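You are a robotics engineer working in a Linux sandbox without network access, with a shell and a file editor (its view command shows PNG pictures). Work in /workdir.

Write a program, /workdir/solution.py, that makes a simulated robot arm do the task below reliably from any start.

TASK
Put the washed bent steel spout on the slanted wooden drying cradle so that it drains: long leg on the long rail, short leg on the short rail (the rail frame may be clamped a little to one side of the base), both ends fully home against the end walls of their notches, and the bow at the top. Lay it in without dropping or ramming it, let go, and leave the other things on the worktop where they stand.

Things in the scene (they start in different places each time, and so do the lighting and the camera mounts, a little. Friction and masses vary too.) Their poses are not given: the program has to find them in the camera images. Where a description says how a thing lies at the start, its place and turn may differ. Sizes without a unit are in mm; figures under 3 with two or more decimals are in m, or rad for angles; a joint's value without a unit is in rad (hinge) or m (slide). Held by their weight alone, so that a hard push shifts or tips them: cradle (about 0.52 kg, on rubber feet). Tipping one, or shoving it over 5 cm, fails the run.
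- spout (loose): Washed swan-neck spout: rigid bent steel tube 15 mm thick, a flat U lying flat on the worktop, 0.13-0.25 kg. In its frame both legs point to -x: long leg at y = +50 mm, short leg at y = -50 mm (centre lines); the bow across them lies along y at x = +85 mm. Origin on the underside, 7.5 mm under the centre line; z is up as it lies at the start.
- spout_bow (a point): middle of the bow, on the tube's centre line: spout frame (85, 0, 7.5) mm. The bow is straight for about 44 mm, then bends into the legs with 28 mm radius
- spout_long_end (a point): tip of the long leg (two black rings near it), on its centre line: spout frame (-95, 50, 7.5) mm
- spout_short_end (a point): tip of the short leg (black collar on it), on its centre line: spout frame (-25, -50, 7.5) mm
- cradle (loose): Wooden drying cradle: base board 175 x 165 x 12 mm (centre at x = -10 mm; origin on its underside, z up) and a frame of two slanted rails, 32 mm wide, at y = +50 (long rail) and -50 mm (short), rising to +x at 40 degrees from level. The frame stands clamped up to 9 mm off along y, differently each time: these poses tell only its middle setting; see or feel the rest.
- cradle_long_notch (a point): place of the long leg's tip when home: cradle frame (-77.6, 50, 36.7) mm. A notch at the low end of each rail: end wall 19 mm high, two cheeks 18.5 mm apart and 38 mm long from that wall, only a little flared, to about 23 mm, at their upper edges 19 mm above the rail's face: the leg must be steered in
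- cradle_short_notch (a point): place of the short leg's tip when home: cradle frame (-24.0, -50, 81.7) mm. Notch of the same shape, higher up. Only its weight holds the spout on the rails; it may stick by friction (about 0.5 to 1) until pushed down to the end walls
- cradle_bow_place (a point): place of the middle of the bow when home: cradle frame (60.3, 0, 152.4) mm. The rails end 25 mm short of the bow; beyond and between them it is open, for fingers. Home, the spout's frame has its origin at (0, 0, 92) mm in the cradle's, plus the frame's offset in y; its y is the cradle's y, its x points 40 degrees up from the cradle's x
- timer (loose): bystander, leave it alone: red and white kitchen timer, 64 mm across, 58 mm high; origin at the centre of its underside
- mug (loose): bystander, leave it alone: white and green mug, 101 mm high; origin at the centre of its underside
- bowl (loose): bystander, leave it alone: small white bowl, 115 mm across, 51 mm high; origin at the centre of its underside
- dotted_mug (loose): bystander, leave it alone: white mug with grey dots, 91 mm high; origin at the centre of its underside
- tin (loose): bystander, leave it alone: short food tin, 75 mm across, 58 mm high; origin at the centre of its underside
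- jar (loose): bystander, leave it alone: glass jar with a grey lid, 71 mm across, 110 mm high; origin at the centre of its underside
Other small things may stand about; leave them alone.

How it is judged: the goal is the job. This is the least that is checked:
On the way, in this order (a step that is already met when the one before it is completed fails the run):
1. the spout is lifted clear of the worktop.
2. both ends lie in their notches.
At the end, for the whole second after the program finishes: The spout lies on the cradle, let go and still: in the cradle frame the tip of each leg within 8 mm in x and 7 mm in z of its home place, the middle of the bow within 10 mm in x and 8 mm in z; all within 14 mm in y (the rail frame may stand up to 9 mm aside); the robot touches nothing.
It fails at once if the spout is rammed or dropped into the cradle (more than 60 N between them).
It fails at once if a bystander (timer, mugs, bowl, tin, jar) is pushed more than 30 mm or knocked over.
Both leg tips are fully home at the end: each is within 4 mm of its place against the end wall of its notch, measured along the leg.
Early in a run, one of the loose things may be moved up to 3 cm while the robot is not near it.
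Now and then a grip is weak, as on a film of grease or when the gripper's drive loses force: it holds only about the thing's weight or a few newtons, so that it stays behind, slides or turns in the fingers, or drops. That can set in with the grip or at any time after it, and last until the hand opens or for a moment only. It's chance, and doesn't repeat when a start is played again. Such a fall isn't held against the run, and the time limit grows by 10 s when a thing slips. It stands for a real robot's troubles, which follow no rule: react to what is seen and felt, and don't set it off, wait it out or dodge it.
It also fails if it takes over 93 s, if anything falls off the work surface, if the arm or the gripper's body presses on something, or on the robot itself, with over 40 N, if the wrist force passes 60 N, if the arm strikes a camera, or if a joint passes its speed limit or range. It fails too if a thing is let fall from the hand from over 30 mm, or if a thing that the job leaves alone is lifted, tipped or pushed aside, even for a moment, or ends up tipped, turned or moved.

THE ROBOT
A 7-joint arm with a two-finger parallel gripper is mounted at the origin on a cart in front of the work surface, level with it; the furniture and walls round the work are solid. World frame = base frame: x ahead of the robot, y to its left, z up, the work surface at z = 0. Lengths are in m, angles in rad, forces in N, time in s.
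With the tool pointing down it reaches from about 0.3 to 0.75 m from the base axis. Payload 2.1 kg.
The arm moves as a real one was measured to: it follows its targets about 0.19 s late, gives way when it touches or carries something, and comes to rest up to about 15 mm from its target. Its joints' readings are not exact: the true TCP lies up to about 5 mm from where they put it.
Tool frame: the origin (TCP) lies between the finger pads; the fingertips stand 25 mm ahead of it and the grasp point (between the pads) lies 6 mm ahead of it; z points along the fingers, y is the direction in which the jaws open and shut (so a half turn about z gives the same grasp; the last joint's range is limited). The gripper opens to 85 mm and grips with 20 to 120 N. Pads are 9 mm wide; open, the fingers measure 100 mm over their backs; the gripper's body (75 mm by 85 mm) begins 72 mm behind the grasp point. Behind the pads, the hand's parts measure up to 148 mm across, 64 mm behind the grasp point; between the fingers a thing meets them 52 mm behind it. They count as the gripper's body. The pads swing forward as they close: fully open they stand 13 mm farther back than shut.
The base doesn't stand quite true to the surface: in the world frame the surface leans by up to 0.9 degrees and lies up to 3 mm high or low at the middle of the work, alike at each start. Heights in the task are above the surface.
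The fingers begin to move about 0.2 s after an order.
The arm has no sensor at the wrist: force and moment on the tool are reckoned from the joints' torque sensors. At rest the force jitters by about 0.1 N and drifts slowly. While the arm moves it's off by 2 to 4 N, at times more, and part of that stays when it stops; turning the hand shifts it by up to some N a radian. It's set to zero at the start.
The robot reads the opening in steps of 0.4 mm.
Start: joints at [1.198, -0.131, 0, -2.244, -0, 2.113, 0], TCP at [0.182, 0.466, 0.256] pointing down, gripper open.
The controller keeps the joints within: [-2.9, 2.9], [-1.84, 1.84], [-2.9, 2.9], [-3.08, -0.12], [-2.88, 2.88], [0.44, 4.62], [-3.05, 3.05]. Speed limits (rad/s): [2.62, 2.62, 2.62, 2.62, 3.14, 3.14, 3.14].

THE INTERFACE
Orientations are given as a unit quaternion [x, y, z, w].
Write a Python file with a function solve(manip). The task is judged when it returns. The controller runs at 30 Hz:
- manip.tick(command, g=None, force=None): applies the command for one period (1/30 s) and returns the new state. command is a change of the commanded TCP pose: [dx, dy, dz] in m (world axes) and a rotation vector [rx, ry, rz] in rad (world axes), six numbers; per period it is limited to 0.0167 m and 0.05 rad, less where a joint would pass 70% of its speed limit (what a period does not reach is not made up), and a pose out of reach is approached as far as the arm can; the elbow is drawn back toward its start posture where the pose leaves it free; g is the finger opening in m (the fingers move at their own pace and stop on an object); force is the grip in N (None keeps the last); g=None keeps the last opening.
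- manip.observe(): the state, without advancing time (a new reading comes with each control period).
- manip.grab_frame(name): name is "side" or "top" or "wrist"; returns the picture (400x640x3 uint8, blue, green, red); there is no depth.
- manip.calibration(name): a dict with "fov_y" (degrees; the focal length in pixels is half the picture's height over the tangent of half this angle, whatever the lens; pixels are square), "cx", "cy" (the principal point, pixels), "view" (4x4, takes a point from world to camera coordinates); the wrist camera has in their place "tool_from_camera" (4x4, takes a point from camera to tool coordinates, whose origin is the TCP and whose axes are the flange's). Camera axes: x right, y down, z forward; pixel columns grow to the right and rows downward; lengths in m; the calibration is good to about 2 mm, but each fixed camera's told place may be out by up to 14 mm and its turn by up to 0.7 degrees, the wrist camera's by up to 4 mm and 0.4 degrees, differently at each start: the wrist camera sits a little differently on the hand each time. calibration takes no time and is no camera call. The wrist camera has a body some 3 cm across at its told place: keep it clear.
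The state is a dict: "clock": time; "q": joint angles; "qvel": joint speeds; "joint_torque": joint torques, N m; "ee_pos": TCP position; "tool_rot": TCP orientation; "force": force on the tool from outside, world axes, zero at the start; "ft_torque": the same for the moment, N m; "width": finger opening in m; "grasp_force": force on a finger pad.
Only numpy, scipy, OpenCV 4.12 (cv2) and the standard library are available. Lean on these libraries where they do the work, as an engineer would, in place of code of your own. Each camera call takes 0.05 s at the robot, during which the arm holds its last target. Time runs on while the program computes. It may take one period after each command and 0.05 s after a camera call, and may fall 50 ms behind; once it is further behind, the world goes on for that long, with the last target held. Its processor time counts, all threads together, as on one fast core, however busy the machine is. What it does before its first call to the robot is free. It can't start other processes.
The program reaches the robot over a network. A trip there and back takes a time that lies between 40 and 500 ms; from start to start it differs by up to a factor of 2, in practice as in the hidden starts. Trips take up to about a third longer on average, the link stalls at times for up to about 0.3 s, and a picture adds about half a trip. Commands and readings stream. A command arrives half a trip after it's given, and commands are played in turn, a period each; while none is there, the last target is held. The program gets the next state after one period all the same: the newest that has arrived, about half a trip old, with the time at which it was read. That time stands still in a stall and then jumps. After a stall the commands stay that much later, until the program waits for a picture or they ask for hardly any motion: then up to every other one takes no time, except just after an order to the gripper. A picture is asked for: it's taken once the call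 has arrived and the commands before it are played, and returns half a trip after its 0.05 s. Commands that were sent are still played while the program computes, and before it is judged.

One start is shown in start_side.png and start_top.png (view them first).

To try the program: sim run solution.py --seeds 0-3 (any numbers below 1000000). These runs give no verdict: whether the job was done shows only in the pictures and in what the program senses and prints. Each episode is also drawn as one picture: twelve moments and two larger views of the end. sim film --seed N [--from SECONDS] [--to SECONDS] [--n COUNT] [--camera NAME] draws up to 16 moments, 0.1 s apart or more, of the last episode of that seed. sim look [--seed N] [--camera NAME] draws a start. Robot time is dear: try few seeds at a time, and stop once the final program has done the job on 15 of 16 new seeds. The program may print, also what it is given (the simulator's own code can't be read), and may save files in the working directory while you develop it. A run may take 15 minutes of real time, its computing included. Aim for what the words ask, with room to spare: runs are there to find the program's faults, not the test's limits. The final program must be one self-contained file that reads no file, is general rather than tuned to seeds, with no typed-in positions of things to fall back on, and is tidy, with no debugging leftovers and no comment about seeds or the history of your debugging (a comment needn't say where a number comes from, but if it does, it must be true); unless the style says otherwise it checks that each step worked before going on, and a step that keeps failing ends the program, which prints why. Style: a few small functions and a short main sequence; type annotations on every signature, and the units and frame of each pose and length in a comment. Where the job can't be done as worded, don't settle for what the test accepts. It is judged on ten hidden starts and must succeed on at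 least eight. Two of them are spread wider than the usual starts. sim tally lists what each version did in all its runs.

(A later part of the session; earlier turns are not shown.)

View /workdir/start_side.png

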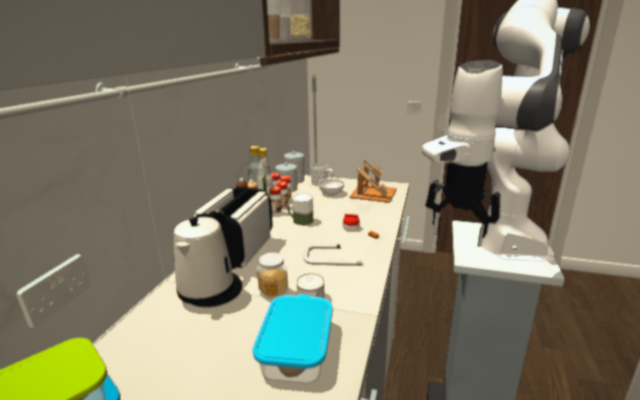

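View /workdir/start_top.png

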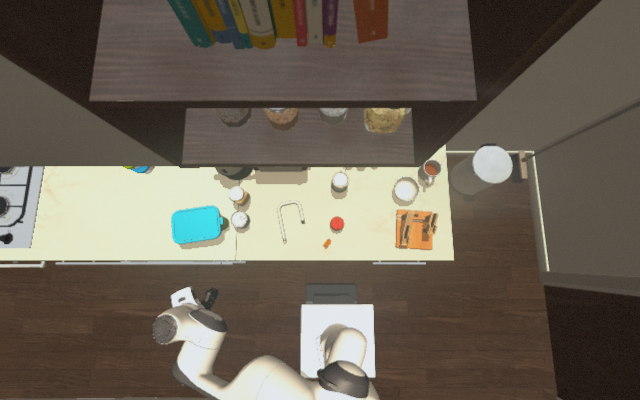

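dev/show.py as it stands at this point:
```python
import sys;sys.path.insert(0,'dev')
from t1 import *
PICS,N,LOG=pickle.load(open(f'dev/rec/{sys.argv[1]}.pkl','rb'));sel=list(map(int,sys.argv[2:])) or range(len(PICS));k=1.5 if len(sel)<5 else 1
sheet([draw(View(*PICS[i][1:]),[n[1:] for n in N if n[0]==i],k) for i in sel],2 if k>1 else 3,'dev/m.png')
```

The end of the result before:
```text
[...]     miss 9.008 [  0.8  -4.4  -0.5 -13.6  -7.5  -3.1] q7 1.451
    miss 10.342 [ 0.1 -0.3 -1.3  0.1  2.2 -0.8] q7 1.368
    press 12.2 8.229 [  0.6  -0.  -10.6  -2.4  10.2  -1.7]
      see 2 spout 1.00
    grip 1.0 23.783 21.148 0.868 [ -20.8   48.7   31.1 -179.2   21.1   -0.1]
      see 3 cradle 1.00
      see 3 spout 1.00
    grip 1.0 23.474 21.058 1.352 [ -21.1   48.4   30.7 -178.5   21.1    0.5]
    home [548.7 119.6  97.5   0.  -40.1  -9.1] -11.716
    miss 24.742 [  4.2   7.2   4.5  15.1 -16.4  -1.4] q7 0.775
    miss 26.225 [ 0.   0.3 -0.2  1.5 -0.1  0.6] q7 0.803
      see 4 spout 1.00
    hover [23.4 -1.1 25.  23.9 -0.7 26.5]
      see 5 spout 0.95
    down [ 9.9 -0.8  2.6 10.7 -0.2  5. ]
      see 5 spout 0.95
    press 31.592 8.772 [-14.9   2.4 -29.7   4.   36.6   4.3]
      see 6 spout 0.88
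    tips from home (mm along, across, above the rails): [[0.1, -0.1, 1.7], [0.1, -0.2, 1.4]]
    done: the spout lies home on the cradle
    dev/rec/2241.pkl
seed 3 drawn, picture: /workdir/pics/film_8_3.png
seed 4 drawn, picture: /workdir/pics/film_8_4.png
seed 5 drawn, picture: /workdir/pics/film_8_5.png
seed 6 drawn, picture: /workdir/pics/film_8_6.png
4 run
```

```bash
cd /workdir; sim film --seed 3 --from 3 --to 12 --n 16 --camera wrist; python3 dev/show.py 2241 3 4 5 6
```

View /workdir/pics/film_8_3.png

View /workdir/dev/m.png

```text
picture: /workdir/pics/part_0_3.png
```

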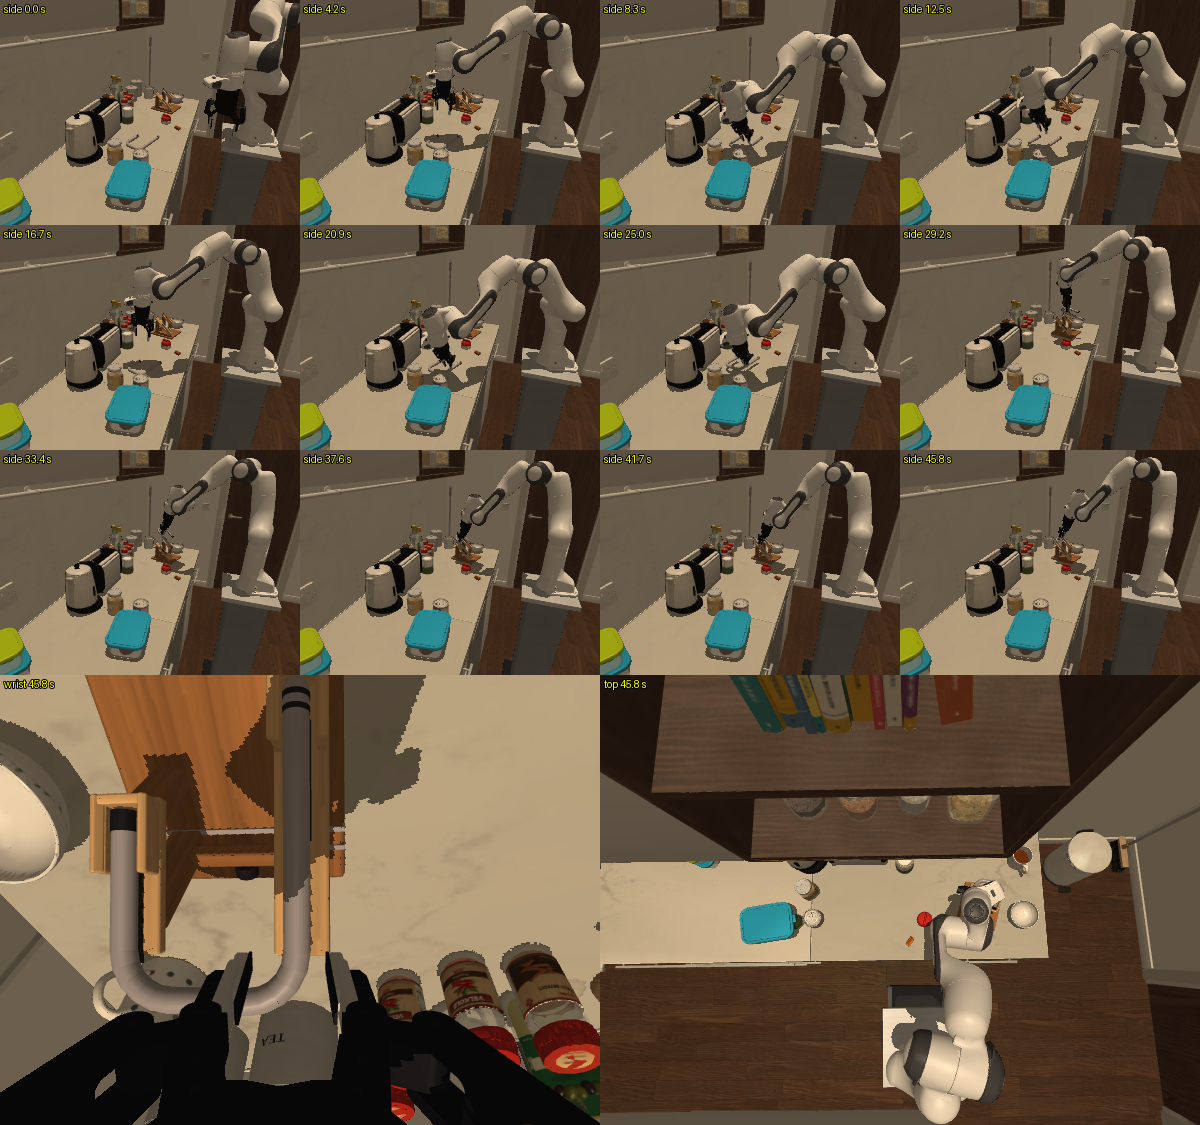

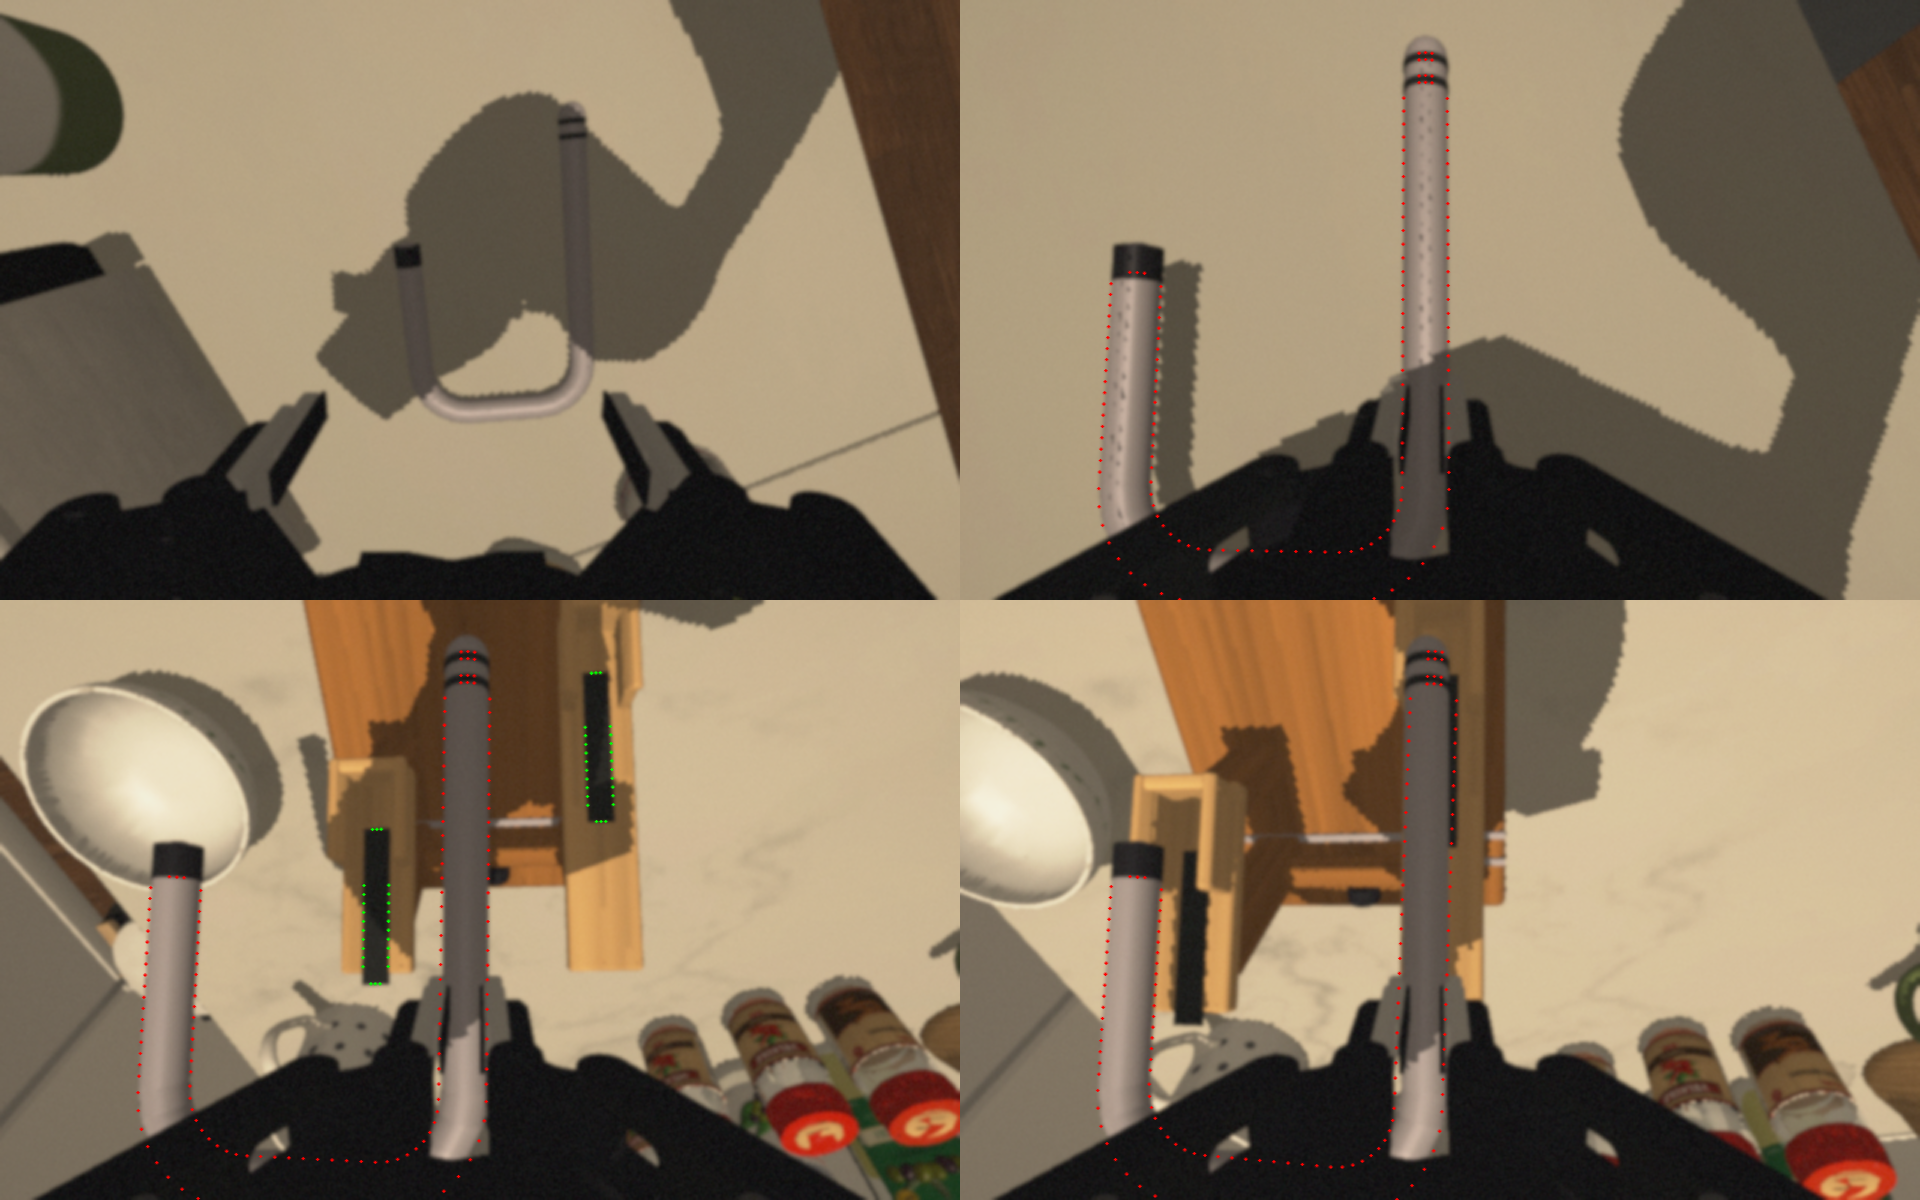

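```bash
cd /workdir; mv dev/rec/2241.pkl dev/rec/3.pkl; python3 - <<'E'
import pickle,numpy as np
np.set_printoptions(precision=1,suppress=True)
P,N,LOG=pickle.load(open('dev/rec/3.pkl','rb'))
for g,t,s in LOG[::2]:
    if 8.3<s['clock']<11 or 21.3<s['clock']<24 or 39.5<s['clock']<42: print(round(s['clock'],2),g[:3,3]*1000,s['ee_pos']*1000,s['force'],round(s['width'],4),round(s['grasp_force']))
E
```

View /workdir/pics/part_0_3.png

```text
8.32 [544.7 301.6  31.8] [544.3 300.8  49.2] [-0.6 -1.3 -2. ] 0.0329 0
8.39 [544.7 301.6  29.7] [544.4 300.8  49.2] [-0.5 -1.4 -1.9] 0.0329 0
8.46 [544.7 301.6  29.3] [544.4 300.8  49.2] [-0.9 -1.2 -1.9] 0.0329 0
8.48 [544.7 301.6  27.9] [544.5 300.9  49.2] [-0.9 -1.  -2.1] 0.0329 0
8.51 [544.7 301.6  26.5] [544.6 300.9  49.1] [-0.9 -1.  -2.3] 0.0329 0
8.57 [544.7 301.6  25.1] [544.9 301.2  48.8] [ 0.1 -0.4 -2.5] 0.0329 0
8.73 [544.7 301.6  23.7] [545.5 301.7  44.8] [-0.8  0.7 -1.2] 0.0329 0
8.77 [544.7 301.6  22.3] [545.5 301.8  43.3] [ 0.  -0.6 -1.2] 0.0329 0
8.83 [544.7 301.6  20.9] [545.5 301.7  40.1] [-0.9  1.2 13.2] 0.0329 9
8.91 [544.7 301.6  20.9] [546.3 302.3  40.7] [-1.8 -0.8  4.6] 0.0329 3
8.97 [544.7 301.6  20.9] [546.3 302.3  40.7] [-1.5 -0.7  5.1] 0.0329 3
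9.04 [544.7 301.6  20.9] [546.3 302.3  40.6] [-1.6 -0.7  5.6] 0.0329 3
9.11 [544.7 301.6  20.9] [546.3 302.3  40.6] [-1.5 -0.4  6.1] 0.0329 4
9.17 [544.7 301.6  20.9] [546.3 302.3  40.5] [-1.6 -0.5  6.9] 0.0329 4
9.23 [544.7 301.6  20.9] [546.3 302.2  40.5] [-1.7 -0.5  7.6] 0.0329 4
9.33 [544.7 301.6  20.9] [546.3 302.2  40.4] [-1.8 -0.3  8.1] 0.0329 5
9.4 [546.3 302.2  40.4] [546.3 302.2  40.4] [-1.9 -0.3  8.1] 0.0329 5
9.47 [546.3 302.2  40.4] [546.3 302.2  40.4] [-1.9 -0.3  8.1] 0.0329 5
9.53 [546.3 302.2  40.4] [546.3 302.2  40.4] [-1.8 -0.4  8. ] 0.0329 5
9.59 [546.3 302.2  40.4] [546.3 302.2  40.4] [-1.9 -0.3  8.1] 0.0329 5
9.64 [546.3 302.2  40.4] [546.3 302.2  40.4] [-1.9 -0.3  8.1] 0.0329 5
9.7 [546.3 302.2  40.4] [546.3 302.2  40.4] [-2.  -0.3  8.1] 0.0329 5
9.77 [546.3 302.2  40.4] [546.5 302.4  40.6] [-2.9 -1.2  6.5] 0.0329 4
9.83 [546.3 302.2  40.4] [546.8 302.6  40.9] [-2.1 -1.   3. ] 0.0329 2
9.9 [546.3 302.2  40.4] [547.3 303.1  41.4] [-2.5 -0.9  3.7] 0.026 3
9.99 [546.3 302.2  40.4] [548.2 304.   42.3] [-1.  -0.2  0.6] 0.0121 1
10.03 [546.3 302.2  40.4] [548.3 304.1  42.4] [-0.5 -0.1 -0.4] 0.0059 0
10.07 [546.3 302.2  40.4] [548.3 304.1  42.3] [-0.4 -0.1 -1.3] 0.0011 0
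10.13 [546.3 302.2  40.4] [548.2 304.1  42.3] [-0.5 -0.4 -1. ] 0.0 0
10.21 [546.3 302.2  40.4] [548.2 304.1  42.3] [-0.4 -0.4 -1.2] 0.0 0
10.28 [546.3 302.2  40.4] [548.2 304.1  42.3] [-0.3 -0.6 -1.3] 0.0 0
10.37 [546.3 302.2  40.4] [548.2 304.1  42.3] [-0.6 -0.5 -1.4] 0.0 0
10.43 [546.3 302.2  40.4] [548.2 304.1  42.3] [-0.6 -0.4 -1.4] 0.0 0
10.49 [546.3 302.2  40.4] [548.2 304.1  42.3] [-0.8 -0.5 -1.2] 0.0 0
10.56 [546.3 302.2  40.4] [548.2 304.1  42.3] [-0.7 -0.3 -1.4] 0.0 0
10.62 [546.3 302.2  40.4] [548.2 304.1  42.3] [-0.6 -0.3 -1.4] 0.0 0
10.72 [546.3 302.2  40.4] [548.2 304.1  42.3] [-0.6 -0.5 -1.5] 0.0 0
10.78 [546.3 302.2  40.4] [548.2 304.1  42.3] [-0.6 -0.4 -1.4] 0.0 0
10.82 [546.3 302.2  40.4] [548.2 304.1  42.3] [-0.7 -0.4 -1.4] 0.0 0
10.89 [546.3 302.2  40.4] [548.2 304.1  42.3] [-0.6 -0.4 -1.4] 0.0 0
10.98 [546.3 302.2  40.4] [548.2 304.1  42.3] [-0.6 -0.3 -1.4] 0.0 0
21.35 [533.8 301.8  21. ] [535.8 302.3  39.5] [ 0.6 -1.1 -1.3] 0.0329 0
21.42 [533.8 301.8  19.6] [535.6 302.1  35.9] [ 0.7 -1.1 -1.5] 0.0329 0
21.48 [533.8 301.8  18.2] [535.4 301.8  32.8] [-0.7 -0.3 -1.7] 0.0329 0
21.55 [533.8 301.8  16.8] [535.2 301.6  30.3] [-0.4 -1.  -1.3] 0.0329 0
21.61 [533.8 301.8  15.4] [535.1 301.4  28.8] [-1.  -1.1 -1.4] 0.0329 0
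21.68 [533.8 301.8  14. ] [535.1 301.3  27.5] [-0.3 -0.6 -1.2] 0.0329 0
21.76 [533.8 301.8  12.6] [535.1 301.2  26.3] [-0.2  0.1  3.5] 0.0329 2
21.82 [533.8 301.8  12.6] [535.2 301.3  26.3] [-1.  -0.5  2.6] 0.0329 2
21.89 [533.8 301.8  12.6] [535.2 301.3  26.3] [-0.8 -0.7  2.4] 0.0329 1
21.96 [533.8 301.8  12.6] [535.2 301.3  26.3] [-1.  -0.6  3.2] 0.0329 2
22.02 [533.8 301.8  12.6] [535.2 301.3  26.2] [-0.7 -0.3  3.7] 0.0329 2
22.09 [533.8 301.8  12.6] [535.1 301.3  26.2] [-0.8 -0.3  3.7] 0.0329 2
22.17 [533.8 301.8  12.6] [535.1 301.3  26.2] [-0.7 -0.5  4.7] 0.0329 3
22.23 [533.8 301.8  12.6] [535.1 301.3  26.1] [-0.6 -0.4  5.6] 0.0329 3
22.29 [533.8 301.8  12.6] [535.1 301.3  26.1] [-0.5 -0.2  5.4] 0.0329 3
22.36 [533.8 301.8  12.6] [535.1 301.3  26.1] [-0.6 -0.2  5.6] 0.0329 3
22.4 [535.1 301.3  26.1] [535.1 301.3  26.1] [-0.7 -0.1  5.4] 0.0329 3
22.47 [535.1 301.3  26.1] [535.1 301.3  26.1] [-0.7 -0.1  5.6] 0.0329 3
22.51 [535.1 301.3  26.1] [535.1 301.3  26.1] [-0.8 -0.1  5.5] 0.0329 3
22.57 [535.1 301.3  26.1] [535.1 301.3  26.1] [-0.8 -0.2  5.5] 0.0329 3
22.69 [535.1 301.3  26.1] [535.1 301.3  26.1] [-0.8 -0.2  5.6] 0.0329 3
22.76 [535.1 301.3  26.1] [535.1 301.3  26.1] [-0.7 -0.2  5.6] 0.0329 3
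22.8 [535.1 301.3  26.1] [535.1 301.3  26.2] [-0.8 -0.   5.4] 0.0329 3
22.87 [535.1 301.3  26.1] [535.2 301.4  26.3] [-1.3 -0.3  3.7] 0.0329 2
22.95 [535.1 301.3  26.1] [534.7 301.9  26.5] [-7.9  1.2 10.5] 0.0285 6
23.02 [535.1 301.3  26.1] [533.5 303.7  27.2] [-1.  -0.6  0.3] 0.0183 1
23.08 [535.1 301.3  26.1] [533.3 304.5  27.6] [-2.2 -1.1  1.3] 0.0095 77
23.15 [535.1 301.3  26.1] [533.5 304.4  27.7] [-0.9  0.8 -1.7] 0.0095 80
23.15 [535.1 301.3  26.1] [533.5 304.4  27.7] [-0.9  0.8 -1.7] 0.0095 80
23.2 [535.1 301.3  26.1] [533.6 304.3  27.7] [-0.5  1.1 -1.9] 0.0095 80
23.27 [535.1 301.3  26.6] [534.  304.   27.9] [ 0.2  0.1 -1.1] 0.0095 79
23.42 [535.1 301.3  30.3] [535.2 302.3  27.9] [-0.3 -0.8 -3.2] 0.0117 43
23.48 [535.1 301.3  36.5] [535.5 301.9  27.8] [ 0.1  0.1 -2.5] 0.0117 43
23.56 [535.1 301.3  44.1] [535.5 301.8  27.8] [-0.4 -0.1 -3.1] 0.0117 43
23.62 [535.1 301.3  52.1] [535.5 301.8  27.8] [-0.2 -0.1 -3.1] 0.0117 43
23.67 [535.1 301.3  59.1] [535.5 301.8  27.8] [-0.3 -0.1 -3.1] 0.0117 43
23.73 [535.1 301.3  64.2] [535.5 301.8  27.8] [-0.3 -0.1 -3. ] 0.0117 43
23.83 [535.1 301.3  66.1] [535.5 301.8  27.8] [-0.4 -0.  -3. ] 0.0117 43
23.9 [535.1 301.3  66.1] [535.6 301.8  27.8] [-0.5 -0.2 -3.3] 0.0117 43
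23.96 [535.1 301.3  66.1] [536.  302.   28.2] [-0.3 -0.2 -3.2] 0.0117 43
39.56 [ 597.6 -206.1  118.9] [ 605.3 -207.8  139.6] [-6.6  0.5  8.2] 0.0092 86
39.64 [ 596.7 -205.9  117.9] [ 605.3 -207.7  139.5] [-7.6  0.9 11.1] 0.0092 87
39.71 [ 595.8 -205.6  116.8] [ 605.3 -207.7  139.4] [-7.2  0.2 11. ] 0.0092 87
39.77 [ 595.  -205.3  115.8] [ 605.2 -207.7  139.4] [-7.2  0.1 11.7] 0.0092 87
39.83 [ 594.1 -205.1  114.7] [ 605.1 -207.7  139.3] [-6.8  0.2 11.5] 0.0092 87
39.92 [ 593.2 -204.8  113.7] [ 604.9 -207.7  139.2] [-7.1  0.1 12.3] 0.0092 87
39.98 [ 592.3 -204.5  112.6] [ 604.8 -207.7  139.1] [-6.5 -0.5 12.1] 0.0092 86
40.04 [ 591.4 -204.3  111.6] [ 604.7 -207.6  139. ] [-6.2 -0.1 12.3] 0.0092 86
40.11 [ 590.5 -204.   110.5] [ 604.6 -207.6  139. ] [-5.4  0.3 12.4] 0.0092 86
40.13 [ 589.6 -203.7  109.5] [ 604.6 -207.6  138.9] [-5.8  0.1 12.2] 0.0092 86
40.18 [ 589.6 -203.7  109.5] [ 604.5 -207.6  138.9] [-5.8 -0.1 12.3] 0.0092 86
40.25 [ 589.6 -203.7  109.5] [ 604.4 -207.6  138.8] [-5.3  0.2 12.9] 0.0092 86
40.38 [ 589.6 -203.7  109.5] [ 604.2 -207.5  138.6] [-5.1 -0.4 12.9] 0.0092 86
40.44 [ 589.6 -203.7  109.5] [ 603.8 -207.5  138.3] [-4.8 -0.7 13.3] 0.0092 86
40.51 [ 589.6 -203.7  109.5] [ 603.3 -207.4  137.9] [-4.6 -0.7 14.2] 0.0092 86
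40.52 [ 589.6 -203.7  109.5] [ 603.2 -207.4  137.8] [-4.9 -0.6 14.2] 0.0092 86
40.58 [ 589.6 -203.7  109.5] [ 602.4 -207.4  137.1] [-4.5  0.1 13.8] 0.0092 86
40.7 [ 589.6 -203.7  109.5] [ 601.  -207.2  136. ] [-6.5  0.3 14.1] 0.0092 87
40.77 [ 589.6 -203.7  109.5] [ 600.5 -207.1  135.5] [-6.   0.9 14.5] 0.0092 87
40.84 [ 589.6 -203.7  109.5] [ 600.2 -207.   135.3] [-5.5  0.6 14.7] 0.0092 87
40.9 [ 589.6 -203.7  109.5] [ 600.2 -207.1  135.3] [-5.7  0.5 14.3] 0.0092 87
40.92 [ 600.2 -207.1  135.3] [ 600.2 -207.   135.3] [-5.5  0.6 14.3] 0.0092 87
40.98 [ 600.2 -207.1  135.3] [ 600.2 -207.1  135.3] [-5.5  0.4 14.2] 0.0092 87
41.1 [ 600.2 -207.1  135.3] [ 600.2 -207.   135.3] [-5.4  0.4 14.2] 0.0092 86
41.16 [ 600.2 -207.1  135.3] [ 600.2 -207.   135.3] [-5.3  0.3 14.1] 0.0092 86
41.2 [ 600.2 -207.1  135.3] [ 600.2 -207.   135.3] [-5.1  0.3 13.9] 0.0092 86
41.27 [ 600.2 -207.1  135.3] [ 600.1 -207.   135.2] [-5.2  0.3 13.9] 0.0092 86
41.38 [ 600.2 -207.1  135.3] [ 600.3 -207.1  135.6] [-3.9  0.2  7.5] 0.0092 86
41.42 [ 600.2 -207.1  135.3] [ 600.3 -207.1  135.7] [-3.7 -0.   6. ] 0.0092 86
41.48 [ 600.2 -207.1  135.3] [ 600.3 -207.2  135.8] [-0.9 -2.4  0.6] 0.0128 29
41.54 [ 600.2 -207.1  135.3] [ 600.  -208.2  135.8] [-1.8 -2.6  0.5] 0.0212 1
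41.58 [ 600.2 -207.1  135.3] [ 599.7 -209.4  135.9] [-0.9 -2.5  0.5] 0.0275 1
41.65 [ 600.2 -207.1  135.3] [ 599.4 -211.   136.2] [-1.7 -1.7  0.4] 0.0329 0
41.75 [ 600.2 -207.1  135.3] [ 599.7 -210.8  136.4] [-1.1 -2.5 -0. ] 0.0329 0
41.85 [ 600.2 -207.1  135.3] [ 600.1 -210.4  136.5] [-0.9 -2.7  0.4] 0.0329 0
41.92 [ 600.2 -207.1  135.3] [ 600.2 -210.3  136.6] [-1.2 -2.8  0.6] 0.0329 0
41.98 [ 600.1 -207.   135.6] [ 600.2 -210.3  136.6] [-1.3 -2.9  0.7] 0.0329 0
```

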